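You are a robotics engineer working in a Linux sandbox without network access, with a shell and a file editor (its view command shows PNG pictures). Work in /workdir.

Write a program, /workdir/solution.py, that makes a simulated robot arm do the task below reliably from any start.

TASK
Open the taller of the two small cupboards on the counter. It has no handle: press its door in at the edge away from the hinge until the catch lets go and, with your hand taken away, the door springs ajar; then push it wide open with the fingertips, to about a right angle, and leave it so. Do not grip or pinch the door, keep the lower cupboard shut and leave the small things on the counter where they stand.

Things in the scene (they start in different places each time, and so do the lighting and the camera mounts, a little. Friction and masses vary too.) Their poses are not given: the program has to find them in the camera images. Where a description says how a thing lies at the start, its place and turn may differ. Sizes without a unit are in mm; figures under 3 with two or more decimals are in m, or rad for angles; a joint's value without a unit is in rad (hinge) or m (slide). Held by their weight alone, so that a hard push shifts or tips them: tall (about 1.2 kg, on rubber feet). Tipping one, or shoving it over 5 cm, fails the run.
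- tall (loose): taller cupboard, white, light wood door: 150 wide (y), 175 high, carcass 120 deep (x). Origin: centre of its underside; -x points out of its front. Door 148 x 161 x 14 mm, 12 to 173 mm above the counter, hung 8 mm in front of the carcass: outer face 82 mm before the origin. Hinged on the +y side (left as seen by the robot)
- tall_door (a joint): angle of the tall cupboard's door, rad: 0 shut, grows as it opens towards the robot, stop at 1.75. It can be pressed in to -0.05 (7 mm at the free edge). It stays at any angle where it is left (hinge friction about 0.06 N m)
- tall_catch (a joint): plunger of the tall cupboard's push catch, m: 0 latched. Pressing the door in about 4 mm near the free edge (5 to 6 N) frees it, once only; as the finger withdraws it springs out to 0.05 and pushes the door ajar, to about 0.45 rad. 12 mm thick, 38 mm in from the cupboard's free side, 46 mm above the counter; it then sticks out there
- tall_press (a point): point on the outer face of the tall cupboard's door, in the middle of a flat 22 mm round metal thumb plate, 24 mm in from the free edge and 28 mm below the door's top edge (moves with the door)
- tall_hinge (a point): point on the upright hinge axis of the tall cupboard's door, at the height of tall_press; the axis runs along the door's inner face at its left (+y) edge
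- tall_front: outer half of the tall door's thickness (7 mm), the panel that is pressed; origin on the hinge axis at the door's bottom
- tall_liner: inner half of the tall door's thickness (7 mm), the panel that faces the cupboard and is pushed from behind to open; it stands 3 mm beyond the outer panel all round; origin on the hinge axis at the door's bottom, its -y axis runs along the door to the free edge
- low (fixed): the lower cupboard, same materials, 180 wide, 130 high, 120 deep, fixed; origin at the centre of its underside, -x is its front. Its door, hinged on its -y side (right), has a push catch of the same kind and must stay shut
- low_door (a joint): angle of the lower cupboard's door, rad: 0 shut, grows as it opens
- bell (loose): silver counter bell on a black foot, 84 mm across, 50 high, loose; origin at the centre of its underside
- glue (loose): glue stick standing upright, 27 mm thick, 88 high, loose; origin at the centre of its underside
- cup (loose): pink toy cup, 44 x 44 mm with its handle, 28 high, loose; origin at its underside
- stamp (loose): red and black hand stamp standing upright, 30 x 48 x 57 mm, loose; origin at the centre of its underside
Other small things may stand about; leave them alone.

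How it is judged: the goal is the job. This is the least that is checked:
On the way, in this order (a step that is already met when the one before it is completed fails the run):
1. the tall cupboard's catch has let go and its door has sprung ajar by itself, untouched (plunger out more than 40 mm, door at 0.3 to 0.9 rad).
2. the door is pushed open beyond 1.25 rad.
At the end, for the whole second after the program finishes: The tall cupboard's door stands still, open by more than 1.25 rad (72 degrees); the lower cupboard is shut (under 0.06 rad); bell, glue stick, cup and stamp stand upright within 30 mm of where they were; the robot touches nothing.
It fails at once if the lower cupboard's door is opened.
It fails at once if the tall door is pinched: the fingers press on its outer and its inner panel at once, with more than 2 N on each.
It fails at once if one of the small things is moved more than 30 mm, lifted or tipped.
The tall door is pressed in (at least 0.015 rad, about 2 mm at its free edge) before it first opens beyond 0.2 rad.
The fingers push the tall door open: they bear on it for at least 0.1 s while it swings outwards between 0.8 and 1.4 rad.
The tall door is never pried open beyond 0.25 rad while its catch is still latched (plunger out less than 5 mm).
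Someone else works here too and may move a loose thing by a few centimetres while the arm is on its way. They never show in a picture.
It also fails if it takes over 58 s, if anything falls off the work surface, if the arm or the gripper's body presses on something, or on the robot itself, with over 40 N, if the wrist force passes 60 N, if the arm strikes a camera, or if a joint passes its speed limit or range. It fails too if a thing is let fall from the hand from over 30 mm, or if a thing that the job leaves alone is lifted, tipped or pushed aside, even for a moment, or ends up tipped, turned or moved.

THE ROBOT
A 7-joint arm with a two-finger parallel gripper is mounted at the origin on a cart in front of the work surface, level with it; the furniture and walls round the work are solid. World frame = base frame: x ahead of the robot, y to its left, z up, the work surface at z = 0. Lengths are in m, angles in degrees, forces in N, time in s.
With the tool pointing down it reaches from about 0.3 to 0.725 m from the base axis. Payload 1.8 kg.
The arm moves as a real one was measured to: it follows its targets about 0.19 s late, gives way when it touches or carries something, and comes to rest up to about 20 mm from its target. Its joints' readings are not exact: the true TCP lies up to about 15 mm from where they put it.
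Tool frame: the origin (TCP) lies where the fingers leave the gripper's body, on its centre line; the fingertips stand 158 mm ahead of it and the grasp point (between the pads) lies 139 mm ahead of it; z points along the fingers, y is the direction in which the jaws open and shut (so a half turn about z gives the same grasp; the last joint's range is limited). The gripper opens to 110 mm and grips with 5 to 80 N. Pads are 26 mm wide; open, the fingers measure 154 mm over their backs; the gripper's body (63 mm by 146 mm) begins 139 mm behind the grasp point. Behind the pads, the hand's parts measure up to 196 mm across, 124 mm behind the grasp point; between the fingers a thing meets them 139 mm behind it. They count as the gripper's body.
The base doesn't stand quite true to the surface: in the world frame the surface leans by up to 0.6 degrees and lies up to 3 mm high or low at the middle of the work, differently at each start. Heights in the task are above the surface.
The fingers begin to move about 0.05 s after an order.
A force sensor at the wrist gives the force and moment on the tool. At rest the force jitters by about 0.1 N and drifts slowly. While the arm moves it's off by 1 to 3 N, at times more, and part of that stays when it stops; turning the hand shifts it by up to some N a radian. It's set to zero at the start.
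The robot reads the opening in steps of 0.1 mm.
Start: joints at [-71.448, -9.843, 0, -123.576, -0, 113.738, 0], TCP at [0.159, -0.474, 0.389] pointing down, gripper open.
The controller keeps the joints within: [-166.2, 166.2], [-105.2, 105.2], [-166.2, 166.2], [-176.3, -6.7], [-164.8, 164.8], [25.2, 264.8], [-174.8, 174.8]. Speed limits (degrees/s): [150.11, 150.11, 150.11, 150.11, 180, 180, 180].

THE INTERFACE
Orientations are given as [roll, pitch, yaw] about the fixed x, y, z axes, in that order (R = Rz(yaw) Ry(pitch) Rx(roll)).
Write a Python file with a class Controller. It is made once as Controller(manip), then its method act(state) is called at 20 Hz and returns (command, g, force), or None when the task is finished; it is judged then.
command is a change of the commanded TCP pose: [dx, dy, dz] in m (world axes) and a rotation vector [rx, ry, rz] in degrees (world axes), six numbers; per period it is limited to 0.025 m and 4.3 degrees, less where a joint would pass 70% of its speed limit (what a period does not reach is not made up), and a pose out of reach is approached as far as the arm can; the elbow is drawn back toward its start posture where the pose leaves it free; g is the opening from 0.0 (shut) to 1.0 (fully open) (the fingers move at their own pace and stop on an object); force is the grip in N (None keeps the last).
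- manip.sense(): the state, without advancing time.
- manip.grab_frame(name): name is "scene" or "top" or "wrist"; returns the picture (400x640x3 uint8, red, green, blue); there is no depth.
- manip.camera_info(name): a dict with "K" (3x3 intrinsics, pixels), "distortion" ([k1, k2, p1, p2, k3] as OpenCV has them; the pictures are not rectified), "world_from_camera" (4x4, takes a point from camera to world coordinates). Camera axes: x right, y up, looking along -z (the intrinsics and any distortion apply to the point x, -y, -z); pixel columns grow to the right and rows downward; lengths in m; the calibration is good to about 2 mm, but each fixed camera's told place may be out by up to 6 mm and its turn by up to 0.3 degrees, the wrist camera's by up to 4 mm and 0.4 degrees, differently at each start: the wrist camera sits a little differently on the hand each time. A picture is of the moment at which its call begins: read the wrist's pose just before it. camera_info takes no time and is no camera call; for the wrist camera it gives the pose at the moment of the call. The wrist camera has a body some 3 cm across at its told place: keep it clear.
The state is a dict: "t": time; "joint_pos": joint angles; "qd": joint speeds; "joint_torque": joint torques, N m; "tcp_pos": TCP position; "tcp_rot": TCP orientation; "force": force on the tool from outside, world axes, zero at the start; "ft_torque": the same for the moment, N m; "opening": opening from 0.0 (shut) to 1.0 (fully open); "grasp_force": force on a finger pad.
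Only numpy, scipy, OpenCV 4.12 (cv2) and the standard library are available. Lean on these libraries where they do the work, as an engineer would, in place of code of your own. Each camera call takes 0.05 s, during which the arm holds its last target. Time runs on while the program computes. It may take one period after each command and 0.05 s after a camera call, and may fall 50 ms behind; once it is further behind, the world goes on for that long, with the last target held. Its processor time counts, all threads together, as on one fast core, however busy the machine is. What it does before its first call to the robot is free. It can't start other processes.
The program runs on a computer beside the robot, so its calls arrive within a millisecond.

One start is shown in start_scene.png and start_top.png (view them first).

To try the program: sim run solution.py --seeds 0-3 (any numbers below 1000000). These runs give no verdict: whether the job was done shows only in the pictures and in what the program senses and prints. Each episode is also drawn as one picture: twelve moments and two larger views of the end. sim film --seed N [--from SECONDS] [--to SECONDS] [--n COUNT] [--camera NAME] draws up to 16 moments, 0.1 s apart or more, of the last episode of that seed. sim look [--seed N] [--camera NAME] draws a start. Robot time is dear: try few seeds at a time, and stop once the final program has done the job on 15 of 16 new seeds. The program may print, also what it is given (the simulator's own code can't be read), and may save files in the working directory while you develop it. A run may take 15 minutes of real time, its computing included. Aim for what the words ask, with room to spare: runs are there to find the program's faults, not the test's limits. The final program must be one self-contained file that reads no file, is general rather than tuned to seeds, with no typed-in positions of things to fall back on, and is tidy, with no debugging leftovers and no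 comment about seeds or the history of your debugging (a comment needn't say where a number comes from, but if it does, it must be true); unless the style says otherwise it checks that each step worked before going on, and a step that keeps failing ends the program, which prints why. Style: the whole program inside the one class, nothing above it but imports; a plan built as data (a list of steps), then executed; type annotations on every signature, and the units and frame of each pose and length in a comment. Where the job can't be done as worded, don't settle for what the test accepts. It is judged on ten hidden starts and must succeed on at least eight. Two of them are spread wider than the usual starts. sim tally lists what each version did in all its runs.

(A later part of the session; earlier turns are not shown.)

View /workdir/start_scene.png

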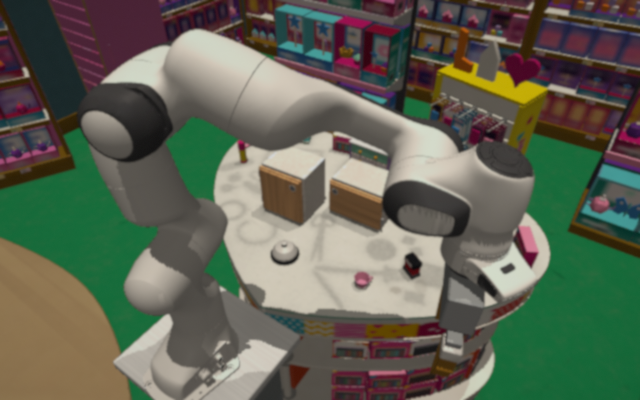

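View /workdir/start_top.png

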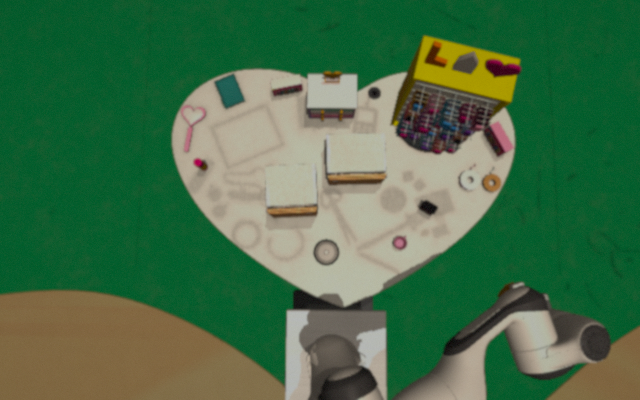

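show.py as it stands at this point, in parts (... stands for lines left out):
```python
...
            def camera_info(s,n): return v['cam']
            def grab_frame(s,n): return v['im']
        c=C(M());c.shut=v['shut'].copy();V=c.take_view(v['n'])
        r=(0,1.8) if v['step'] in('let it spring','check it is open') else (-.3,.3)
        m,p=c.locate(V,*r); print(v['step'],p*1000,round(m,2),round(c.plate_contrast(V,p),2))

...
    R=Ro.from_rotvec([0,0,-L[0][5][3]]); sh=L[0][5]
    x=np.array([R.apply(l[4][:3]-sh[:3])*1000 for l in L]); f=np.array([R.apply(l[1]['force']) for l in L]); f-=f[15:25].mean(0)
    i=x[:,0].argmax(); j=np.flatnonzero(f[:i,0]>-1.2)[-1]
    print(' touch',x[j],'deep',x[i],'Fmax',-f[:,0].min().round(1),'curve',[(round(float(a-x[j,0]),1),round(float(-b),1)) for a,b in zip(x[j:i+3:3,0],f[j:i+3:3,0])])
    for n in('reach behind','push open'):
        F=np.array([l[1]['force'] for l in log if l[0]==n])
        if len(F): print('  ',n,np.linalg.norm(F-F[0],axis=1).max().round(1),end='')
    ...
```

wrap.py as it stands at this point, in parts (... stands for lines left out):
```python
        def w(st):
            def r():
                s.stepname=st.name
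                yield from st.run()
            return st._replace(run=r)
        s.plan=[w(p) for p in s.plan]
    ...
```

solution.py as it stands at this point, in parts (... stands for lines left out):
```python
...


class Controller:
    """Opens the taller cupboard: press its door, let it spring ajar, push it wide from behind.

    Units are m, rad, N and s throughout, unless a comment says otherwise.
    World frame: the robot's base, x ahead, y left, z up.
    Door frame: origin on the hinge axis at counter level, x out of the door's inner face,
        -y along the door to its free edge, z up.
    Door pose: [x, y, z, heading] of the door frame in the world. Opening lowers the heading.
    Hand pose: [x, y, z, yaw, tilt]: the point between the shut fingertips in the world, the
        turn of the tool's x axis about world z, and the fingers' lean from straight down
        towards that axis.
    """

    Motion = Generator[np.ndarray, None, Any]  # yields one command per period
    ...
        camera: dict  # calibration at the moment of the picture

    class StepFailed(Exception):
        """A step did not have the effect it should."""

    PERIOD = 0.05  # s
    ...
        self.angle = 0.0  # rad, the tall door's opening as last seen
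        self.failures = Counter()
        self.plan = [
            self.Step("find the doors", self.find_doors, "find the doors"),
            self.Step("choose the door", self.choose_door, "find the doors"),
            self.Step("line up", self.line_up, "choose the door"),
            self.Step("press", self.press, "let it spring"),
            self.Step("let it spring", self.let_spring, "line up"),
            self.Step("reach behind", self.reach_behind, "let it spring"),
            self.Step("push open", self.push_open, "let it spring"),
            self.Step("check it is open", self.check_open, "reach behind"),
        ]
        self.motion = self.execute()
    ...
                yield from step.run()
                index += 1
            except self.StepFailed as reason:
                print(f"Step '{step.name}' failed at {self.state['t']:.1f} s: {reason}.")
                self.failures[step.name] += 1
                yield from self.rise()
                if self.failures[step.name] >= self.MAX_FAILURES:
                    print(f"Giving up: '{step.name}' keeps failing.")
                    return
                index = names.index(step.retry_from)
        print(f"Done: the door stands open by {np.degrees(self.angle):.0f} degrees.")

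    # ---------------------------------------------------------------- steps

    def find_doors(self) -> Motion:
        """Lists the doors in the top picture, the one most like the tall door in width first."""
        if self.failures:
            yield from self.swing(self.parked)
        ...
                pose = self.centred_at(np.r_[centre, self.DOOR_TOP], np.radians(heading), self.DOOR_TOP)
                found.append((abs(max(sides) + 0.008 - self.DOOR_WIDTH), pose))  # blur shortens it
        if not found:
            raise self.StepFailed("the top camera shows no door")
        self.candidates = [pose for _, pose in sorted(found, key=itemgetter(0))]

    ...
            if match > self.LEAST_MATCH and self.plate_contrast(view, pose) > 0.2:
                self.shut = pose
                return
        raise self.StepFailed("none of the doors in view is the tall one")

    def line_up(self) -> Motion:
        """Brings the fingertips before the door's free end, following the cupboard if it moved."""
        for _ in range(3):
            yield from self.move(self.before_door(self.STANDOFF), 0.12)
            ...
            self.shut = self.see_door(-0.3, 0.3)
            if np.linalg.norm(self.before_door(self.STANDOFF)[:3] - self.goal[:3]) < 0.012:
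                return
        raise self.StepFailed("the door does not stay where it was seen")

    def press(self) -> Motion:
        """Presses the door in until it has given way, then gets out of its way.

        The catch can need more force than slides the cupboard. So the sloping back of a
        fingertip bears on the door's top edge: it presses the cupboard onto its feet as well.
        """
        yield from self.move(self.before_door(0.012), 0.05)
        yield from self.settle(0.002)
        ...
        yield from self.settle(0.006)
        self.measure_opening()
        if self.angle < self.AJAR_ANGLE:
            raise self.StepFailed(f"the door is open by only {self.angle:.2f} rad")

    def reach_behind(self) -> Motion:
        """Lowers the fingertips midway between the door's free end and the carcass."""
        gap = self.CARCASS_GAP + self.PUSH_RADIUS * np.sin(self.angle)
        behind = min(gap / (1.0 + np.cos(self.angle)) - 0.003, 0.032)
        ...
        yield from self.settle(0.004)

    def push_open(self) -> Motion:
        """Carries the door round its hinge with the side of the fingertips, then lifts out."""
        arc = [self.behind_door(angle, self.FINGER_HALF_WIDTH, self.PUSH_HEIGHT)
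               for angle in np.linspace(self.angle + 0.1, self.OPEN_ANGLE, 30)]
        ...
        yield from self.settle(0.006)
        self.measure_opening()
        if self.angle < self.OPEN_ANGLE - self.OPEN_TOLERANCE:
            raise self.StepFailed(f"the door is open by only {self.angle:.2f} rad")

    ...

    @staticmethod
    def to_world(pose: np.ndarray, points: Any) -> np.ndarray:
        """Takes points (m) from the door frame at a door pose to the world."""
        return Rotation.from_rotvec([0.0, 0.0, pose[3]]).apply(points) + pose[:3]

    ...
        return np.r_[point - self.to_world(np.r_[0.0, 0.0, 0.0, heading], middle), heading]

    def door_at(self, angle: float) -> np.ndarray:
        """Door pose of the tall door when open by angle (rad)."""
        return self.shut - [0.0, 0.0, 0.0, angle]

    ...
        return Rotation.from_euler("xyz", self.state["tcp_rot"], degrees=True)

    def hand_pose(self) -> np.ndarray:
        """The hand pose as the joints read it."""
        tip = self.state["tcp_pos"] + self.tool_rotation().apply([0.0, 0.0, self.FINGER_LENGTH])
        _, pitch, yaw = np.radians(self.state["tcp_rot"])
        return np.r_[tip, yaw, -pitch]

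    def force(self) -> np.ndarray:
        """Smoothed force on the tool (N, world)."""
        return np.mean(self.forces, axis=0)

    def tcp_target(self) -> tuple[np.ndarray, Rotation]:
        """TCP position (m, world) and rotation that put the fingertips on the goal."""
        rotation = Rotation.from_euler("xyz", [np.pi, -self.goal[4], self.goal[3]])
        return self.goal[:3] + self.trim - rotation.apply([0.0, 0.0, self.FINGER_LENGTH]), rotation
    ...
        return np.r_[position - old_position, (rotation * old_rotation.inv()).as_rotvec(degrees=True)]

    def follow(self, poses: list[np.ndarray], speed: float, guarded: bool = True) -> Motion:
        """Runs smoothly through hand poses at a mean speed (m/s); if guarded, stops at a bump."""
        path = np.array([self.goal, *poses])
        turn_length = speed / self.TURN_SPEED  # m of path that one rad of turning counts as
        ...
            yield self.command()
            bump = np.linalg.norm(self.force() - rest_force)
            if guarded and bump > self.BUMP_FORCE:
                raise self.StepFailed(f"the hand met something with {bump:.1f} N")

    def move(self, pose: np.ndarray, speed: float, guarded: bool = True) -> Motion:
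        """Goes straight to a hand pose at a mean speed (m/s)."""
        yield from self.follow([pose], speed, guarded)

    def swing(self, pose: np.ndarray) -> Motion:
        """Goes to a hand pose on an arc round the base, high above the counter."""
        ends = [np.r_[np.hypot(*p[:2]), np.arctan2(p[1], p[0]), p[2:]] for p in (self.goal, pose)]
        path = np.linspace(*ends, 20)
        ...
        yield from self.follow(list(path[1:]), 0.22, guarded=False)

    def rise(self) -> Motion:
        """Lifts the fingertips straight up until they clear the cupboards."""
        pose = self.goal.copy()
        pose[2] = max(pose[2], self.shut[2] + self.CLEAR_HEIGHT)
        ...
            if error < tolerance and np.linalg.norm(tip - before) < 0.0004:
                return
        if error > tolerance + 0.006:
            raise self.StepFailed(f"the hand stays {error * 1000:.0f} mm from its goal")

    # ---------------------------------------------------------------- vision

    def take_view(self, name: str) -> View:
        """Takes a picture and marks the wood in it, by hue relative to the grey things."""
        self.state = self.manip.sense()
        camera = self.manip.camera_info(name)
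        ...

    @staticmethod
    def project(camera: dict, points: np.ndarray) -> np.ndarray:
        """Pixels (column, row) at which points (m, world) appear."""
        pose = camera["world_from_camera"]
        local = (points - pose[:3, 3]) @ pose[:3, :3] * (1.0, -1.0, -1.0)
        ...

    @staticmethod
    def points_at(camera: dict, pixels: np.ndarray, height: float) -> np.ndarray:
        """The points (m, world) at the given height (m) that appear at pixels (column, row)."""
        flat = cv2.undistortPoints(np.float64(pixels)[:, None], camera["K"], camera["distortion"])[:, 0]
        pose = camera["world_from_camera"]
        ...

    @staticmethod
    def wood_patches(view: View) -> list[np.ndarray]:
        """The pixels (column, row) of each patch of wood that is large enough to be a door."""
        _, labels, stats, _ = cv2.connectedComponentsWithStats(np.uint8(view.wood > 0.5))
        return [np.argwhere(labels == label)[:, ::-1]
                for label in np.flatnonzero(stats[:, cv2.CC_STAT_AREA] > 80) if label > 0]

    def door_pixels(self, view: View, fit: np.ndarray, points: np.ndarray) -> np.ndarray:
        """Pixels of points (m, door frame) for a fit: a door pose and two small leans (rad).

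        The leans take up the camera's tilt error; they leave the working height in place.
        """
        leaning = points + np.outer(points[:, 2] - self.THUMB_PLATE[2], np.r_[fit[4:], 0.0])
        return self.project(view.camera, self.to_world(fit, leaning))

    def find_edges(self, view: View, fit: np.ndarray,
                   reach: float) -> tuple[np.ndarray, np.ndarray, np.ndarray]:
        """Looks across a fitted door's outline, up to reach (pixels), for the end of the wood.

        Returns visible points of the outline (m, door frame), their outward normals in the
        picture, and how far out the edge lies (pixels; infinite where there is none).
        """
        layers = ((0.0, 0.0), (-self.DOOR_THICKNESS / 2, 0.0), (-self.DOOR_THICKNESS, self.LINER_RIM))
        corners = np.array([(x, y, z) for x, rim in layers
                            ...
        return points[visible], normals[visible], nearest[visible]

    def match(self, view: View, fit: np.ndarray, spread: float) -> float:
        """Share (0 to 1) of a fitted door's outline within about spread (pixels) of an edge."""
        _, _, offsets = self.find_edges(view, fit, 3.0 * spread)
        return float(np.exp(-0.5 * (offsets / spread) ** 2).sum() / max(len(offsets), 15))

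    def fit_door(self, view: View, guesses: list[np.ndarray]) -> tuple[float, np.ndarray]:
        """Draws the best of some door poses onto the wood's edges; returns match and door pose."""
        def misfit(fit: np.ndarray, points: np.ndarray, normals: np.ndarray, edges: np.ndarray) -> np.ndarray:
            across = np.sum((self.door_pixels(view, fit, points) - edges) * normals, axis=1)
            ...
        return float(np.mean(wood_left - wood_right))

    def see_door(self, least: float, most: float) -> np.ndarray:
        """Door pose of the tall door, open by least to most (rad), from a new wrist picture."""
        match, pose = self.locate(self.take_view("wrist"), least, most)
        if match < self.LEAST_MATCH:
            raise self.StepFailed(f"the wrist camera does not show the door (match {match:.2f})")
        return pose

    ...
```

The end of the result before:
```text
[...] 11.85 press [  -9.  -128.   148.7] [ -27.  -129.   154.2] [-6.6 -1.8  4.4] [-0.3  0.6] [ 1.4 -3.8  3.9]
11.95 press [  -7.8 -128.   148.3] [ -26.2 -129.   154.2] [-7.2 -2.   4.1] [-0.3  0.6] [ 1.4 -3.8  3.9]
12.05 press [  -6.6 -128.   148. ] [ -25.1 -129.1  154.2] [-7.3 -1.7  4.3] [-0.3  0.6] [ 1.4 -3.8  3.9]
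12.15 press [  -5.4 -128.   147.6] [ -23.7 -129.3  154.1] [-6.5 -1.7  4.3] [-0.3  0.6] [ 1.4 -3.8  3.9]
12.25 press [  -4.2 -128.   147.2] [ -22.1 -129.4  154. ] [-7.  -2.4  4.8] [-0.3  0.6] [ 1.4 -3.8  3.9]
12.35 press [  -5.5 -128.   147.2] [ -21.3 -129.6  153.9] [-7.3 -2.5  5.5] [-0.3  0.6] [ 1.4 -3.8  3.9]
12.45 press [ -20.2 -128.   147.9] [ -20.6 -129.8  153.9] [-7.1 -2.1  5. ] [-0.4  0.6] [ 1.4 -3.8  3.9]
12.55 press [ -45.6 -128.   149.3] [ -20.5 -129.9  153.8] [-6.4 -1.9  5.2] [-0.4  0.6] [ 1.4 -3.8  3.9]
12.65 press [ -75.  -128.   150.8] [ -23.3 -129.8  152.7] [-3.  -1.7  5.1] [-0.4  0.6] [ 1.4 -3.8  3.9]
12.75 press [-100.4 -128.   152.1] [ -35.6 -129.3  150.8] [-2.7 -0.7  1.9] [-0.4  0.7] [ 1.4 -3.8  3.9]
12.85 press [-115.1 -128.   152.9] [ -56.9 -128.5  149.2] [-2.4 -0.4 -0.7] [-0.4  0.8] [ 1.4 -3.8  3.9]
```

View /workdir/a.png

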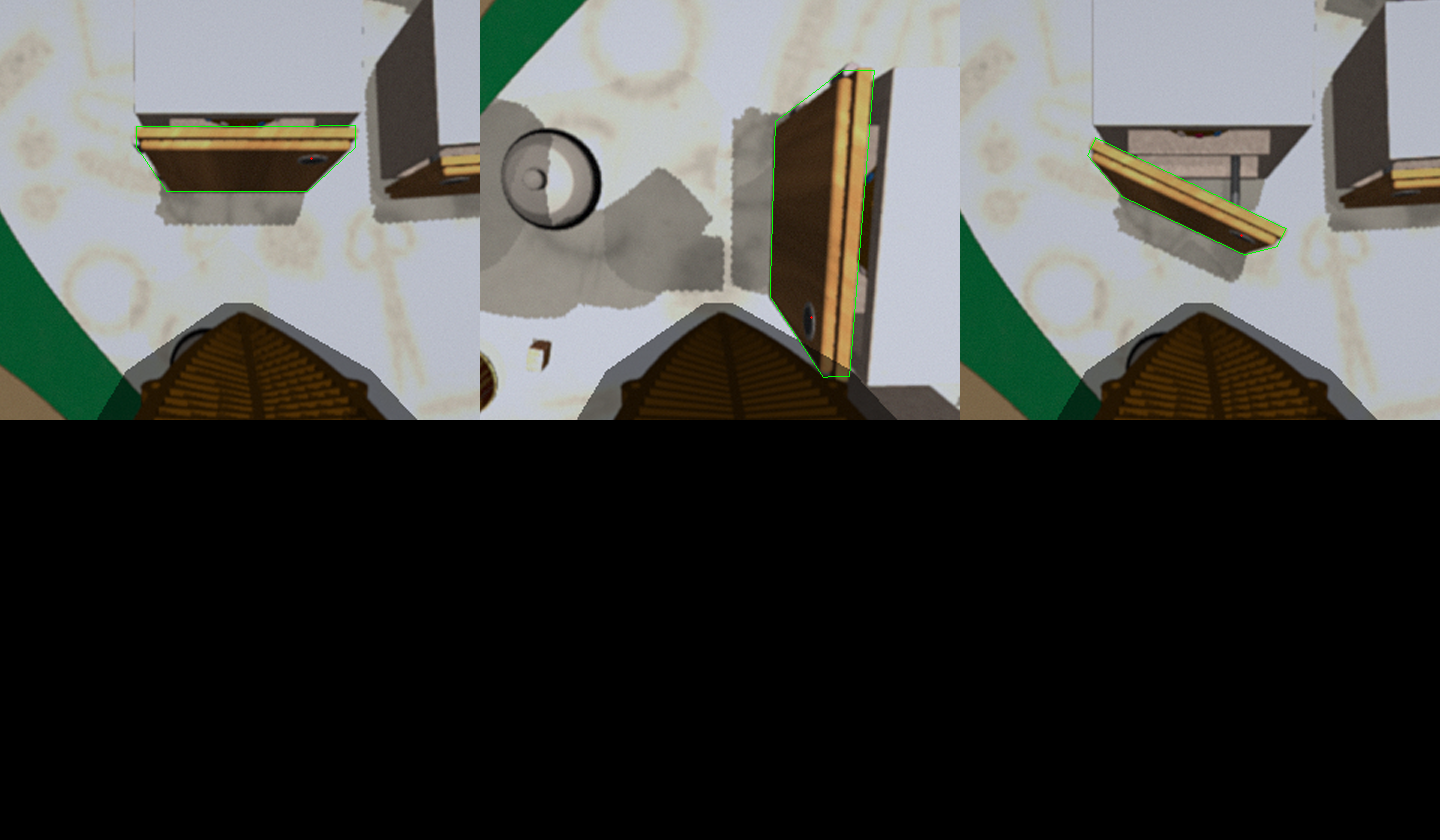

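```bash
cd /workdir; cat > solution.py <<'E'
from collections import Counter
from operator import itemgetter
from typing import Any, Callable, Generator, NamedTuple, Optional

import cv2
import numpy as np
from scipy.ndimage import map_coordinates
from scipy.optimize import least_squares
from scipy.spatial.transform import Rotation


class Controller:
    """Opens the taller cupboard: press its door, let it spring ajar, push it wide from behind.

    Units are m, rad, N and s throughout, unless a comment says otherwise.
    World frame: the robot's base, x ahead, y left, z up.
    Door frame: origin on the hinge axis at counter level, x out of the door's inner face,
        -y along the door to its free edge, z up.
    Door pose: [x, y, z, heading] of the door frame in the world. Opening lowers the heading.
    Hand pose: [x, y, z, yaw, tilt]: the point between the shut fingertips in the world, the
        turn of the tool's x axis about world z, and the fingers' lean from straight down
        towards that axis.
    """

    Motion = Generator[np.ndarray, None, None]  # yields one command per period

    class Step(NamedTuple):
        """An entry of the plan."""
        name: str
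        run: Callable  # gives a Motion, or None if it is only a check; may raise StepFailed
        on_failure: str  # name of the step to go on from if it does

    class View(NamedTuple):
        """One picture, reduced to what is needed for finding a door in it."""
        wood: np.ndarray  # per pixel: 1 for the doors' colour, 0 for others, NaN behind the hand
        glow: np.ndarray  # per pixel: that colour times brightness, high on the doors' top edges
        camera: dict  # calibration at the moment of the picture

    class StepFailed(Exception):
        """A step did not have the effect it should."""

    PERIOD = 0.05  # s
    TIME_LIMIT = 56.0  # s
    MAX_FAILURES = 3  # of any one step

    # The tall door, m in the door frame.
    DOOR_WIDTH = 0.148
    DOOR_BOTTOM = 0.012
    DOOR_TOP = 0.173
    DOOR_THICKNESS = 0.014
    LINER_RIM = 0.003  # the inner panel stands this far beyond the outer one
    CARCASS_GAP = 0.008  # between the shut door and the carcass
    THUMB_PLATE = (-0.014, -0.124, 0.145)

    # The hand with shut fingers, m in the tool frame.
    FINGER_LENGTH = 0.158
    FINGER_HALF_WIDTH = 0.013  # along x
    FINGER_SLOPE = 0.4  # m per m by which a finger's back widens near the tip
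    HAND_OUTLINE = ((0.015, 0.008, 0.161), (0.016, 0.044, 0.075), (0.016, 0.050, -0.020))  # +y half

    # Places of the fingertips, m in the frame of the shut door.
    LOOKOUT = (-0.125, -0.074, 0.235)  # over the door's swing; the wrist camera sees its face
    FINAL_LOOKOUT = (-0.165, -0.060, 0.280)  # the wrist camera sees all of the open door
    STANDOFF = (-0.067, -0.142, 0.165)  # a last look from close by
    PRESS_START = (-0.041, -0.128, 0.153)  # a finger's back is then 12 mm from the top edge
    SPRING_CLEAR = (-0.117, -0.128, 0.153)  # beyond where the door springs to
    # The same, m in the frame of the moving door.
    PUSH_RADIUS = 0.122  # from the hinge axis
    PUSH_HEIGHT = 0.147
    CLEAR_HEIGHT = 0.215  # passes over both cupboards

    LOOK_TILT = np.radians(12.0)  # rad
    TURN_SPEED = 0.85  # rad/s, mean
    PRESS_SPEED = 0.012  # m/s
    PRESS_DESCENT = 0.6  # m down per m inwards, once touching
    PRESS_DEPTH = 0.0075  # m beyond the first touch: the hand's give and the door's travel
    PRESS_FORCE = 9.5  # N, ends the press early
    TOUCH_FORCE = 1.5  # N
    BUMP_FORCE = 8.0  # N, stops a guarded move
    AJAR_ANGLE = 0.28  # rad, least opening that shows the catch has let go
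    OPEN_ANGLE = np.pi / 2  # rad
    OPEN_TOLERANCE = 0.17  # rad
    LEAST_MATCH = 0.55  # share of a fitted door's outline that must lie on edges of wood

    def __init__(self, manip: Any) -> None:
        self.manip = manip
        self.state = manip.sense()
        self.goal = self.hand_pose()  # hand pose being asked for
        self.parked = self.goal.copy()  # hand pose that leaves the top camera's view free
        self.trim = np.zeros(3)  # m, world: added to the goal to cancel the arm's sag and friction
        self.sent = self.tcp_target()  # TCP position (m, world) and rotation last commanded
        self.forces = [np.zeros(3)] * 3  # N, world: the latest wrist readings
        self.candidates = []  # door poses that may be the tall door's, likeliest first
        self.shut = np.zeros(4)  # door pose of the tall door when shut
        self.angle = 0.0  # rad, the tall door's opening as last seen
        self.failures = Counter()
        self.plan = [
            self.Step("find the doors", self.find_doors, on_failure="find the doors"),
            self.Step("choose the door", self.choose_door, on_failure="find the doors"),
            self.Step("line up", self.line_up, on_failure="choose the door"),
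            self.Step("press", self.press, on_failure="watch it spring"),
            self.Step("watch it spring", self.watch_spring, on_failure="watch it spring"),
            self.Step("check it is ajar", self.check_ajar, on_failure="line up"),
            self.Step("reach behind", self.reach_behind, on_failure="watch it spring"),
            self.Step("push open", self.push_open, on_failure="look again"),
            self.Step("look again", self.look_again, on_failure="look again"),
            self.Step("check it is open", self.check_open, on_failure="reach behind"),
        ]
        self.motion = self.execute()

    def act(self, state: dict) -> Optional[tuple[np.ndarray, float, float]]:
        if state["t"] > self.TIME_LIMIT:
            print("Giving up: out of time.")
            return None
        self.state = state
        self.forces = self.forces[1:] + [np.asarray(state["force"])]
        command = next(self.motion, None)
        return None if command is None else (command, 0.0, 20.0)  # fingers shut throughout

    def execute(self) -> Motion:
        """Runs the plan until it is done or a step keeps failing."""
        names = [step.name for step in self.plan]
        index = 0
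        while index < len(self.plan):
            step = self.plan[index]
            try:
                yield from step.run() or ()
                index += 1
            except self.StepFailed as reason:
                print(f"Step '{step.name}' failed at {self.state['t']:.1f} s: {reason}.")
                self.failures[step.name] += 1
                yield from self.rise()
                if self.failures[step.name] >= self.MAX_FAILURES:
                    print(f"Giving up: '{step.name}' keeps failing.")
                    return
                index = names.index(step.on_failure)
        print(f"Done: the door stands open by {np.degrees(self.angle):.0f} degrees.")

    # ---------------------------------------------------------------- steps

    def find_doors(self) -> Motion:
        """Lists the doors in the top picture, the one most like the tall door in width first."""
        if self.failures:
            yield from self.swing(self.parked)
            yield from self.wait(0.4)
        view = self.take_view("top")
        found = []
        for patch in self.wood_patches(view):
            glow = view.glow[patch[:, 1], patch[:, 0]]
            top_edge = self.points_at(view.camera, patch[glow > 0.6 * np.percentile(glow, 90)], self.DOOR_TOP)
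            centre, sides, turn = cv2.minAreaRect(np.float32(top_edge[:, :2]))  # m and degrees, world
            width = max(sides) + 0.008  # m; blur takes a pixel or so off each end
            if 0.12 < width < 0.23 and min(sides) < 0.06 and np.hypot(*centre) < 0.85:
                heading = np.radians((turn + 90.0 * (sides[1] > sides[0])) % 180.0 - 90.0)
                pose = self.centred_at(np.r_[centre, self.DOOR_TOP], heading)
                found.append((abs(width - self.DOOR_WIDTH), pose))
        if not found:
            raise self.StepFailed("the top camera shows no door")
        self.candidates = [pose for _, pose in sorted(found, key=itemgetter(0))]

    def choose_door(self) -> Motion:
        """Visits the candidates until the wrist camera shows a door hinged on its left."""
        for candidate in self.candidates:
            self.shut = candidate
            for _ in range(2):  # once more if the door is not where it was expected
                yield from self.swing(self.lookout(self.LOOKOUT))
                yield from self.wait(0.4)
                view = self.take_view("wrist")
                match, pose = self.locate(view, -0.4, 0.4)
                if match < self.LEAST_MATCH:
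                    break
                shift, self.shut = np.linalg.norm(pose[:2] - self.shut[:2]), pose
                if self.plate_contrast(view, pose) > 0.2:
                    return
                if shift < 0.015:
                    break
        raise self.StepFailed("none of the doors in view is the tall one")

    def line_up(self) -> Motion:
        """Brings the fingertips before the door's free end, following the cupboard if it moved."""
        for _ in range(3):
            yield from self.move(self.side_on(self.STANDOFF), 0.12)
            yield from self.settle(0.006)
            self.shut = self.see_door(-0.4, 0.4)
            if np.linalg.norm(self.side_on(self.STANDOFF)[:3] - self.goal[:3]) < 0.012:
                return
        raise self.StepFailed("the door does not stay where it was seen")

    def press(self) -> Motion:
        """Presses the door in until it has given way, then gets out of its way.

        The catch can need more force than slides the cupboard. So the sloping back of a
        fingertip bears on the door's top edge, which also presses the cupboard onto its feet.
        """
        yield from self.move(self.side_on(self.PRESS_START), 0.05)
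        yield from self.settle(0.002)
        inward = np.array([np.cos(self.shut[3]), np.sin(self.shut[3]), 0.0])  # unit vectors, world
        down = np.array([0.0, 0.0, -1.0])
        rest_force, touched_at, pressed = self.force(), self.hand_pose()[:3], False
        for _ in range(round(0.055 / self.PRESS_SPEED / self.PERIOD)):  # at most 55 mm inwards
            push, tip = (rest_force - self.force()) @ inward, self.hand_pose()[:3]
            touching = push > self.TOUCH_FORCE
            if not touching:
                touched_at = tip
            depth = (tip - touched_at) @ (inward + self.FINGER_SLOPE * down)
            pressed = push > self.PRESS_FORCE or depth > self.PRESS_DEPTH
            if pressed:
                break
            self.goal[:3] += (inward + touching * self.PRESS_DESCENT * down) * self.PRESS_SPEED * self.PERIOD
            yield self.command()
        yield from self.move(self.side_on(self.SPRING_CLEAR), 0.20, guarded=False)
        if not pressed:
            raise self.StepFailed("the door was not felt to give way")

    def watch_spring(self) -> Motion:
        """Sees from out of its way how far the door has opened."""
        yield from self.measure_opening(self.LOOKOUT)

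    def check_ajar(self) -> None:
        if self.angle < self.AJAR_ANGLE:
            raise self.StepFailed(f"the door is open by only {self.angle:.2f} rad")

    def reach_behind(self) -> Motion:
        """Lowers the fingertips midway between the door's free end and the carcass."""
        gap = self.CARCASS_GAP + self.PUSH_RADIUS * np.sin(self.angle)  # m, along the shut door's x
        behind = min(gap / (1.0 + np.cos(self.angle)) - 0.003, 0.032)  # m from the door's inner face
        yield from self.move(self.behind_door(self.angle, behind, self.CLEAR_HEIGHT), 0.15, guarded=False)
        yield from self.move(self.behind_door(self.angle, behind, self.DOOR_TOP + 0.015), 0.08)
        yield from self.settle(0.003)
        yield from self.move(self.behind_door(self.angle, behind, self.PUSH_HEIGHT), 0.04)
        yield from self.settle(0.006)

    def push_open(self) -> Motion:
        """Carries the door round its hinge with the side of the fingertips, then lifts out."""
        arc = [self.behind_door(angle, self.FINGER_HALF_WIDTH, self.PUSH_HEIGHT)
               for angle in np.linspace(self.angle + 0.1, self.OPEN_ANGLE, 30)]
        yield from self.follow(arc, 0.05)
        yield from self.settle(0.004)
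        yield from self.move(self.behind_door(self.OPEN_ANGLE, 0.035, self.PUSH_HEIGHT), 0.05)
        yield from self.rise()

    def look_again(self) -> Motion:
        """Sees from well above it how far the door was pushed."""
        yield from self.measure_opening(self.FINAL_LOOKOUT)

    def check_open(self) -> None:
        if self.angle < self.OPEN_ANGLE - self.OPEN_TOLERANCE:
            raise self.StepFailed(f"the door is open by only {self.angle:.2f} rad")

    def measure_opening(self, point: tuple[float, float, float]) -> Motion:
        """Updates the door's angle and hinge, looking from point (m, frame of the shut door)."""
        yield from self.move(self.lookout(point), 0.15, guarded=False)
        yield from self.wait(0.4)
        pose = self.see_door(0.0, 1.8)
        self.angle = self.shut[3] - pose[3]
        self.shut = np.r_[pose[:3], self.shut[3]]

    # ---------------------------------------------------------------- geometry

    @staticmethod
    def to_world(pose: np.ndarray, points: Any) -> np.ndarray:
        """Takes points (m) from the door frame at a door pose to the world."""
        return Rotation.from_rotvec([0.0, 0.0, pose[3]]).apply(points) + pose[:3]

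    def centred_at(self, point: np.ndarray, heading: float) -> np.ndarray:
        """Door pose at a heading (rad) whose door is centred on the upright through point (m, world)."""
        middle = (-self.DOOR_THICKNESS / 2, -self.DOOR_WIDTH / 2, point[2])
        return np.r_[point - self.to_world(np.r_[0.0, 0.0, 0.0, heading], middle), heading]

    def door_at(self, angle: float) -> np.ndarray:
        """Door pose of the tall door when open by angle (rad)."""
        return self.shut - (0.0, 0.0, 0.0, angle)

    def lookout(self, point: tuple[float, float, float]) -> np.ndarray:
        """Hand pose facing the cupboard at point (m, frame of the shut door).

        Each failure moves it a little, so that a retry gets a different view.
        """
        aside = min(sum(self.failures.values()), 3) * np.array([0.0, -0.008, 0.010])  # m, same frame
        return np.r_[self.to_world(self.shut, point + aside), self.shut[3], self.LOOK_TILT]

    def side_on(self, point: tuple[float, float, float]) -> np.ndarray:
        """Upright hand pose at point (m, frame of the shut door), a finger's back to the door."""
        return np.r_[self.to_world(self.shut, point), self.shut[3] + np.pi / 2, 0.0]

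    def behind_door(self, angle: float, distance: float, height: float) -> np.ndarray:
        """Upright hand pose at a distance and height (m) by the inner face of the door at angle (rad)."""
        door = self.door_at(angle)
        tip = self.to_world(door, (distance, -self.PUSH_RADIUS, height))
        least_yaw = np.arctan2(tip[1], tip[0]) - np.radians(135.0)  # keeps the last joint in range
        return np.r_[tip, max(door[3], least_yaw), 0.0]

    # ---------------------------------------------------------------- motion

    def tool_rotation(self) -> Rotation:
        """The tool frame's orientation in the world."""
        return Rotation.from_euler("xyz", self.state["tcp_rot"], degrees=True)

    def hand_pose(self) -> np.ndarray:
        """The hand pose as the joints read it."""
        tip = self.state["tcp_pos"] + self.tool_rotation().apply([0.0, 0.0, self.FINGER_LENGTH])
        _, pitch, yaw = np.radians(self.state["tcp_rot"])
        return np.r_[tip, yaw, -pitch]

    def force(self) -> np.ndarray:
        """Smoothed force on the tool (N, world)."""
        return np.mean(self.forces, axis=0)

    def tcp_target(self) -> tuple[np.ndarray, Rotation]:
        """TCP position (m, world) and rotation that put the fingertips on the goal."""
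        rotation = Rotation.from_euler("xyz", [np.pi, -self.goal[4], self.goal[3]])
        return self.goal[:3] + self.trim - rotation.apply([0.0, 0.0, self.FINGER_LENGTH]), rotation

    def command(self) -> np.ndarray:
        """Change of the commanded TCP pose (m and degrees, world axes) towards the goal."""
        (old_position, old_rotation), (position, rotation) = self.sent, self.tcp_target()
        shift = position - old_position
        shift *= 0.022 / max(np.linalg.norm(shift), 0.022)  # within one period's limit
        self.sent = old_position + shift, rotation
        return np.r_[shift, (rotation * old_rotation.inv()).as_rotvec(degrees=True)]

    def follow(self, poses: list[np.ndarray], speed: float, guarded: bool = True) -> Motion:
        """Runs smoothly through hand poses at a mean speed (m/s); if guarded, stops at a bump."""
        path = np.array([self.goal, *poses])
        legs = np.diff(path, axis=0) / (speed, speed, speed, self.TURN_SPEED, self.TURN_SPEED)
        times = np.r_[0.0, np.cumsum(np.linalg.norm(legs, axis=1))]
        periods = max(int(np.ceil(times[-1] / self.PERIOD)), 6)
        rest_force = self.force()
        for phase in np.linspace(0.0, np.pi, periods + 1)[1:]:
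            eased = times[-1] * (1.0 - np.cos(phase)) / 2.0
            self.goal = np.array([np.interp(eased, times, column) for column in path.T])
            yield self.command()
            bump = np.linalg.norm(self.force() - rest_force)
            if guarded and bump > self.BUMP_FORCE:
                self.goal[:3] = self.hand_pose()[:3]
                raise self.StepFailed(f"the hand met something with {bump:.1f} N")

    def move(self, pose: np.ndarray, speed: float, guarded: bool = True) -> Motion:
        """Goes straight to a hand pose at a mean speed (m/s)."""
        yield from self.follow([pose], speed, guarded)

    def swing(self, pose: np.ndarray) -> Motion:
        """Goes to a hand pose on an arc round the base, high above the counter."""
        start, end = (np.r_[np.hypot(*p[:2]), np.arctan2(p[1], p[0]), p[2:]] for p in (self.goal, pose))
        radius, bearing, height, yaw, tilt = np.linspace(start, end, 20).T
        arch = 0.04 * min(abs(end[1] - start[1]), 1.0) * np.sin(np.linspace(0.0, np.pi, 20))  # m, up
        path = np.c_[radius * np.cos(bearing), radius * np.sin(bearing), height + arch, yaw, tilt]
        yield from self.follow(list(path[1:]), 0.22, guarded=False)

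    def rise(self) -> Motion:
        """Lifts the fingertips straight up until they clear the cupboards."""
        pose = self.goal.copy()
        pose[2] = max(pose[2], self.shut[2] + self.CLEAR_HEIGHT)
        yield from self.move(pose, 0.10, guarded=False)

    def wait(self, duration: float) -> Motion:
        """Holds the goal for a duration (s), for the arm to catch up."""
        for _ in range(round(duration / self.PERIOD)):
            yield self.command()

    def settle(self, tolerance: float) -> Motion:
        """Trims the command until the fingertips rest within tolerance (m) of the goal."""
        yield from self.wait(0.3)
        for _ in range(40):
            before = self.hand_pose()[:3]
            self.trim = np.clip(self.trim + 0.12 * (self.goal[:3] - before), -0.04, 0.04)
            yield self.command()
            tip = self.hand_pose()[:3]
            error = np.linalg.norm(self.goal[:3] - tip)
            if error < tolerance and np.linalg.norm(tip - before) < 0.0004:
                return
        if error > tolerance + 0.006:
            raise self.StepFailed(f"the hand stays {error * 1000:.0f} mm from its goal")

    # ---------------------------------------------------------------- vision

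    def take_view(self, name: str) -> View:
        """Takes a picture and marks the wood in it, by hue relative to the grey things."""
        self.state = self.manip.sense()
        camera = self.manip.camera_info(name)
        picture = self.manip.grab_frame(name)
        level = np.log(cv2.GaussianBlur(picture.astype(np.float32), (0, 0), 0.7) + 8.0)
        tint = level[..., :2] - level[..., 2:]  # red and green over blue, free of shading
        grey = (np.abs(tint).max(axis=2) < 0.4) & (picture[..., 1] > 40)
        red, green = np.moveaxis(tint - np.median(tint[grey][::7], axis=0), 2, 0)
        wood = np.float32((red > 0.31) & (green > 0.25 * red) & (green < 1.05 * red))
        hidden = np.zeros(wood.shape, np.uint8)
        if name == "wrist":
            outline = np.vstack([self.HAND_OUTLINE, np.multiply(self.HAND_OUTLINE, (1, -1, 1))])
            pixels = self.project(camera, self.tool_rotation().apply(outline) + self.state["tcp_pos"])
            cv2.fillConvexPoly(hidden, cv2.convexHull(np.int32(pixels)), 1)
        wood = np.where(hidden, np.nan, cv2.GaussianBlur(wood, (3, 3), 0))
        return self.View(wood, red * picture[..., 0], camera)

    @staticmethod
    def project(camera: dict, points: np.ndarray) -> np.ndarray:
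        """Pixels (column, row) at which points (m, world) appear."""
        pose = camera["world_from_camera"]
        local = (points - pose[:3, 3]) @ pose[:3, :3] * (1.0, -1.0, -1.0)
        pixels, _ = cv2.projectPoints(local, np.zeros(3), np.zeros(3), camera["K"], camera["distortion"])
        return pixels[:, 0]

    @staticmethod
    def points_at(camera: dict, pixels: np.ndarray, height: float) -> np.ndarray:
        """The points (m, world) at the given height (m) that appear at pixels (column, row)."""
        flat = cv2.undistortPoints(np.float64(pixels)[:, None], camera["K"], camera["distortion"])[:, 0]
        pose = camera["world_from_camera"]
        rays = np.c_[flat[:, 0], -flat[:, 1], -np.ones(len(flat))] @ pose[:3, :3].T
        return pose[:3, 3] + rays * (height - pose[2, 3]) / rays[:, 2:]

    @staticmethod
    def wood_patches(view: View) -> list[np.ndarray]:
        """The pixels (column, row) of each patch of wood that is large enough to be a door."""
        _, labels, stats, _ = cv2.connectedComponentsWithStats(np.uint8(view.wood > 0.5))
        return [np.argwhere(labels == label)[:, ::-1]
                for label in np.flatnonzero(stats[:, cv2.CC_STAT_AREA] > 80) if label > 0]

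    def door_pixels(self, view: View, fit: np.ndarray, points: np.ndarray) -> np.ndarray:
        """Pixels of points (m, door frame) for a fit: a door pose and two small leans (rad).

        The leans take up the camera's tilt error; they leave the working height in place.
        """
        leaning = points + np.outer(points[:, 2] - self.PUSH_HEIGHT, np.r_[fit[4:], 0.0])
        return self.project(view.camera, self.to_world(fit, leaning))

    def find_edges(self, view: View, fit: np.ndarray, reach: float) -> tuple[np.ndarray, np.ndarray, np.ndarray]:
        """Looks across a fitted door's outline, up to reach (pixels), for the end of the wood.

        Returns visible points of the outline (m, door frame), their outward normals in the
        picture, and how far out the edge lies (pixels; infinite where there is none).
        """
        layers = ((0.0, 0.0), (-self.DOOR_THICKNESS / 2, 0.0), (-self.DOOR_THICKNESS, self.LINER_RIM))
        corners = np.array([(x, y, z) for x, rim in layers
                            for y in (-rim, rim - self.DOOR_WIDTH)
                            for z in (self.DOOR_BOTTOM + rim, self.DOOR_TOP - rim)])
        pixels = self.door_pixels(view, fit, corners)
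        hull = cv2.convexHull(np.float32(pixels), returnPoints=False).ravel()
        points, normals = [], []
        for a, b in zip(hull, np.roll(hull, -1)):
            side = pixels[b] - pixels[a]
            count = 1 + int(np.sqrt(np.linalg.norm(side)))  # favours the short ends
            points += list(np.linspace(corners[a], corners[b], count + 2)[1:-1])
            normals += [np.array([side[1], -side[0]]) / np.linalg.norm(side)] * count
        points, normals = np.array(points), np.array(normals)
        steps = np.arange(-reach, reach + 0.1, 0.5)
        lines = self.door_pixels(view, fit, points)[:, None] + steps[:, None] * normals[:, None]
        wood = map_coordinates(view.wood, (lines[..., 1], lines[..., 0]), order=1, cval=np.nan)
        offsets = np.where((wood[:, :-1] >= 0.5) & (wood[:, 1:] < 0.5), steps[:-1] + 0.25, np.inf)
        nearest = offsets[np.arange(len(points)), np.abs(offsets).argmin(axis=1)]
        visible = np.isfinite(wood[:, len(steps) // 2])
        return points[visible], normals[visible], nearest[visible]

    def match(self, view: View, fit: np.ndarray, spread: float) -> float:
        """Share (0 to 1) of a fitted door's outline within about spread (pixels) of an edge."""
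        _, _, offsets = self.find_edges(view, fit, 3.0 * spread)
        return float(np.exp(-0.5 * (offsets / spread) ** 2).sum() / max(len(offsets), 30))

    def fit_door(self, view: View, guesses: list[np.ndarray]) -> tuple[float, np.ndarray]:
        """Draws the best of some door poses onto the wood's edges; returns match and door pose."""
        def misfit(fit: np.ndarray, points: np.ndarray, normals: np.ndarray, edges: np.ndarray) -> np.ndarray:
            across = np.sum((self.door_pixels(view, fit, points) - edges) * normals, axis=1)
            return np.r_[across, fit[[2, 4, 5]] / 0.01]  # 10 mm of height or 10 mrad of lean cost a pixel

        fits = [np.r_[guess, 0.0, 0.0] for guess in guesses]
        fit = fits[int(np.argmax([self.match(view, fit, 6.0) for fit in fits]))]
        for reach in (30.0, 16.0, 8.0, 4.0):  # pixels
            points, normals, offsets = self.find_edges(view, fit, reach)
            found = np.isfinite(offsets)
            if found.sum() < 10:
                return 0.0, fit[:4]
            points, normals = points[found], normals[found]
            edges = self.door_pixels(view, fit, points) + offsets[found, None] * normals
            fit = least_squares(misfit, fit, args=(points, normals, edges), loss="soft_l1",
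                                f_scale=reach / 6.0, x_scale="jac", max_nfev=8).x
        on_counter = abs(fit[2]) < 0.03
        return self.match(view, fit, 1.5) if on_counter else 0.0, fit[:4]

    def locate(self, view: View, least: float, most: float) -> tuple[float, np.ndarray]:
        """Best match and door pose within 0.1 m of the expected hinge, open by least to most (rad)."""
        angles = np.arange(least, most + 0.01, 0.1)
        starts = [[self.door_at(angle) for angle in angles]]
        for patch in self.wood_patches(view):
            middle = self.points_at(view.camera, patch.mean(axis=0, keepdims=True), 0.6 * self.DOOR_TOP)[0]
            guesses = [self.centred_at(middle, self.shut[3] - angle) for angle in angles]
            starts.append([guess for guess in guesses if np.linalg.norm(guess[:2] - self.shut[:2]) < 0.1])
        return max((self.fit_door(view, guesses) for guesses in starts if guesses), key=itemgetter(0))

    def plate_contrast(self, view: View, pose: np.ndarray) -> float:
        """From 1 if the thumb plate is on the right, as on the tall door, to -1 if on the left."""
        spread = np.linspace(-0.007, 0.007, 5)  # m, door frame
        right = np.array([(0.0, y, z) for y in spread for z in spread]) + self.THUMB_PLATE
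        left = right * (1.0, -1.0, 1.0) - (0.0, self.DOOR_WIDTH, 0.0)
        wood_left, wood_right = (
            map_coordinates(view.wood, self.project(view.camera, self.to_world(pose, side)).T[::-1], order=1)
            for side in (left, right))
        return float(np.mean(wood_left - wood_right))

    def see_door(self, least: float, most: float) -> np.ndarray:
        """Door pose of the tall door, open by least to most (rad), from a new wrist picture.

        The wrist camera shares the arm's errors, so this is where the fingertips will find it.
        """
        match, pose = self.locate(self.take_view("wrist"), least, most)
        if match < self.LEAST_MATCH:
            raise self.StepFailed(f"the wrist camera does not show the door (match {match:.2f})")
        return pose
E
sed -i 's/yield from st.run()$/yield from st.run() or ()/' wrap.py
sed -i "s/('let it spring','check it is open')/('let it spring','check it is open','watch it spring','look again')/" show.py
python3 - <<'E'
s=open('show.py').read()
s=s.replace("'curve',[(round(float(a-x[j,0]),1),round(float(-b),1)) for a,b in zip(x[j:i+3:3,0],f[j:i+3:3,0])]","'curve',' '.join(f'{a-x[j,0]:.1f}:{-b[0]:.1f}/{b[2]:.1f}' for a,b in zip(x[j:i+3:3,0],f[j:i+3:3]))")
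s=s.replace("for n in('reach behind','push open')","for n in('line up','reach behind','push open')")
open('show.py','w').write(s)
E
python3 tt.py | cut -c1-90 | head -30
cat solution.py wrap.py > dev.py; sim run dev.py --seeds 3,7,20,4 ; python3 -c "
from show import *
sheet([-4,-3,-2,-1],sc=1.2)
for k in (-4,-3,-2,-1): press(k)"
```

View /workdir/a.png

```text
0 [ 564.2  332.5    0.  -509.3] [(141, 15), (166, 16)] 0.09
1 [471.   36.5   0.  205.3] [(139, 15), (168, 16)] 0.08
2 [557.3 392.6   0.   49.8] [(139, 17), (160, 16)] 0.07
3 [ 575.4  -51.6    0.  -361.9] [(139, 18), (163, 17)] 0.08
4 [523.8 434.6   0.    2. ] [(142, 18), (166, 20)] 0.08
5 [601.2  18.3   0.  136.7] [(138, 19), (161, 17)] 0.08
6 [545.1 272.4   0.  223.2] [(139, 18), (164, 17)] 0.08
7 [ 643.5   43.6   -0.  -615.8] [(142, 17), (165, 17)] 0.08
8 [460.6 312.2   0.  145.1] [(142, 22), (165, 24)] 0.08
9 [559.9  63.3  -0.  145.7] [(138, 18), (160, 17)] 0.08
10 [553.1 290.    0.  -49.8] [(137, 16), (161, 16)] 0.08
11 [596.8 243.3   0.  -47.7] [(143, 18), (166, 17)] 0.08
12 [ 600.2    8.6    0.  -528.6] [(140, 16), (164, 12)] 0.08
13 [537.  -44.4   0.   83.9] [(139, 16), (165, 16)] 0.08
14 [474.2  83.9   0.  454.2] [(140, 18), (166, 20)] 0.1
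15 [ 580.7  322.5    0.  -504.2] [(143, 16), (168, 17)] 0.08
16 [492.4  91.4   0.  413.8] [(137, 16), (162, 17)] 0.08
17 [ 540.7  399.8    0.  -256.7] [(144, 15), (166, 14)] 0.08
18 [544.6  18.8   0.  -79.6] [(136, 17), (161, 18)] 0.08
19 [494.1 -11.8   0.  -98.1] [(139, 17), (160, 15)] 0.08
20 [588.2  58.    0.  271.5] [(138, 29), (162, 16)] 0.08
21 [ 608.3  280.3    0.  -587. ] [(142, 14), (161, 12)] 0.08
22 [536.8 -32.2   0.   74.2] [(140, 20), (163, 15)] 0.09
23 [528.5 338.7   0.    2. ] [(139, 15), (158, 17)] 0.08
24 [ 571.5   94.    -0.  -165. ] [(138, 18), (164, 15)] 0.08
25 [580.8 179.9  -0.  102.9] [(140, 17), (165, 16)] 0.08
26 [ 592.4  285.7    0.  -278.6] [(139, 16), (161, 16)] 0.08
27 [563.6 101.3   0.  133.4] [(137, 17), (163, 15)] 0.09
28 [480.3 393.4   0.  283.4] [(142, 18), (163, 17)] 0.08
29 [511.9 320.7   0.  102.6] [(140, 17), (161, 13)] 0.08
seed 3: ran (30.0 s, 0.2 s of it while the program computed)
  peaks (forces smoothed over 0.04 s; joint_speed as a share of its limit): {'wrist_N': 11.94, 'joint_speed': 0.39}; upsets: ['tall was moved 25 mm at 3.8 s']
  printed:
    3.0 choose the door [ 556  -71   -1 -377] 0.94 0.9
    6.3 line up [ 542  -50   -3 -383] 0.88 0.9
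    7.8 line up [ 543  -50   -2 -378] 0.86 0.94
    16.8 watch it spring [ 543  -50   -3 -809] 0.92 0.7
    28.6 look again [  544   -51    -3 -1958] 0.93 0.0
    Done: the door stands open by 91 degrees.
seed 7: ran (27.09 s, 0.19 s of it while the program computed)
  peaks (forces smoothed over 0.04 s; joint_speed as a share of its limit): {'wrist_N': 13.93, 'joint_speed': 0.43}
  printed:
    3.5 choose the door [ 622   -1    4 -625] 0.91 0.89
    6.0 line up [ 620   -1    1 -626] 0.86 0.89
    13.9 watch it spring [  622    -1     1 -1059] 0.92 0.72
    25.6 look again [  623    -1     2 -2207] 0.93 -0.0
    Done: the door stands open by 91 degrees.
seed 20: ran (30.12 s, 0.32 s of it while the program computed)
  peaks (forces smoothed over 0.04 s; joint_speed as a share of its limit): {'wrist_N': 9.23, 'joint_speed': 0.41}; upsets: ['tall was moved 26 mm at 4.7 s']
  printed:
    3.5 choose the door [583  22   2 255] 0.95 0.91
    6.9 line up [563  38   0 249] 0.87 0.99
    8.4 line up [563  37   2 257] 0.86 0.97
    17.1 watch it spring [ 563   38   -1 -185] 0.91 0.84
    28.7 look again [  562    38    -1 -1317] 0.93 0.0
    Done: the door stands open by 90 degrees.
seed 4: ran (27.6 s, 0.25 s of it while the program computed)
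  peaks (forces smoothed over 0.04 s; joint_speed as a share of its limit): {'wrist_N': 9.7, 'joint_speed': 0.46}
  printed:
    5.2 choose the door [559 406   1 -46] 0.89 0.92
    7.8 line up [556 406  -1 -46] 0.88 0.93
    15.0 watch it spring [ 559  406    2 -483] 0.92 0.79
    26.2 look again [  560   406     1 -1600] 0.92 0.0
    Done: the door stands open by 89 degrees.
seed 3 drawn, picture: /workdir/pics/film_12_3.png
seed 4 drawn, picture: /workdir/pics/film_12_4.png
seed 7 drawn, picture: /workdir/pics/film_12_7.png
seed 20 drawn, picture: /workdir/pics/film_12_20.png
4 run
 touch [ -32.2 -127.7  152.9] deep [ -24.4 -129.1  152.6] Fmax 7.3 curve 0.0:0.3/-0.4 0.2:1.6/0.3 0.5:2.1/0.7 0.7:2.6/0.8 1.0:3.2/1.8 1.2:4.1/2.4 1.5:4.8/3.3 1.8:5.6/3.8 2.2:6.2/4.5 3.3:5.9/5.0 5.1:5.9/5.6 7.6:5.7/6.4 7.7:6.9/7.2
   line up 2.7   reach behind 2.4   push open 2.4  q [ -71.4  -14.6   -0.  -129.    -9.2  109.3  -59.8] [  45.    12.3   33.9 -105.5    3.2  125.7  135.1]
 touch [ -29.  -128.2  152.8] deep [ -21.2 -129.4  151.1] Fmax 10.0 curve 0.0:-0.0/-0.1 1.0:2.3/1.5 1.1:2.7/1.4 1.4:3.5/2.2 1.6:4.2/3.1 1.9:5.1/3.9 2.2:5.7/4.6 2.7:5.8/5.4 4.0:6.1/5.4 5.6:5.7/4.9 7.7:7.6/8.4 7.6:7.8/8.0 7.7:8.7/8.1 7.7:9.4/9.0 7.8:9.9/9.6
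   line up 2.5   reach behind 3.0   push open 3.0  q [ -71.4  -24.9   -3.3 -139.5   -9.5  111.3  -64.4] [  11.9    1.6   27.9 -118.6    5.1  125.4  132.5]
 touch [ -29.6 -128.5  154.8] deep [ -20.9 -129.5  154.2] Fmax 6.9 curve 0.0:0.4/-0.6 1.3:2.5/1.2 1.6:3.2/1.1 2.0:4.0/2.3 2.3:4.9/3.1 2.6:5.5/3.8 3.2:5.6/4.5 4.7:5.8/4.5 6.7:4.7/4.4 8.7:6.9/6.8
   line up 3.6   reach behind 2.9   push open 3.0  q [ -71.4  -36.6  -13.1 -141.9   -5.1  113.7 -118.2] [   4.8    8.5   13.  -110.8   12.   125.2   73.9]
 touch [ -27.9 -127.6  155. ] deep [ -20.2 -128.4  154.3] Fmax 8.3 curve 0.0:0.9/0.4 0.8:2.8/1.6 1.0:3.3/2.3 1.5:4.7/3.6 1.8:5.2/4.4 2.3:6.0/5.1 3.6:6.3/5.7 5.4:5.5/6.4 7.6:6.3/7.1 7.7:7.5/8.0 7.7:8.2/8.9
   line up 2.3   reach behind 3.5   push open 2.5  q [ -71.4  -46.1   -7.1 -150.5   -9.9  112.5  -89.9] [   5.    -4.2   17.1 -123.7    9.9  125.9  106.7]
```

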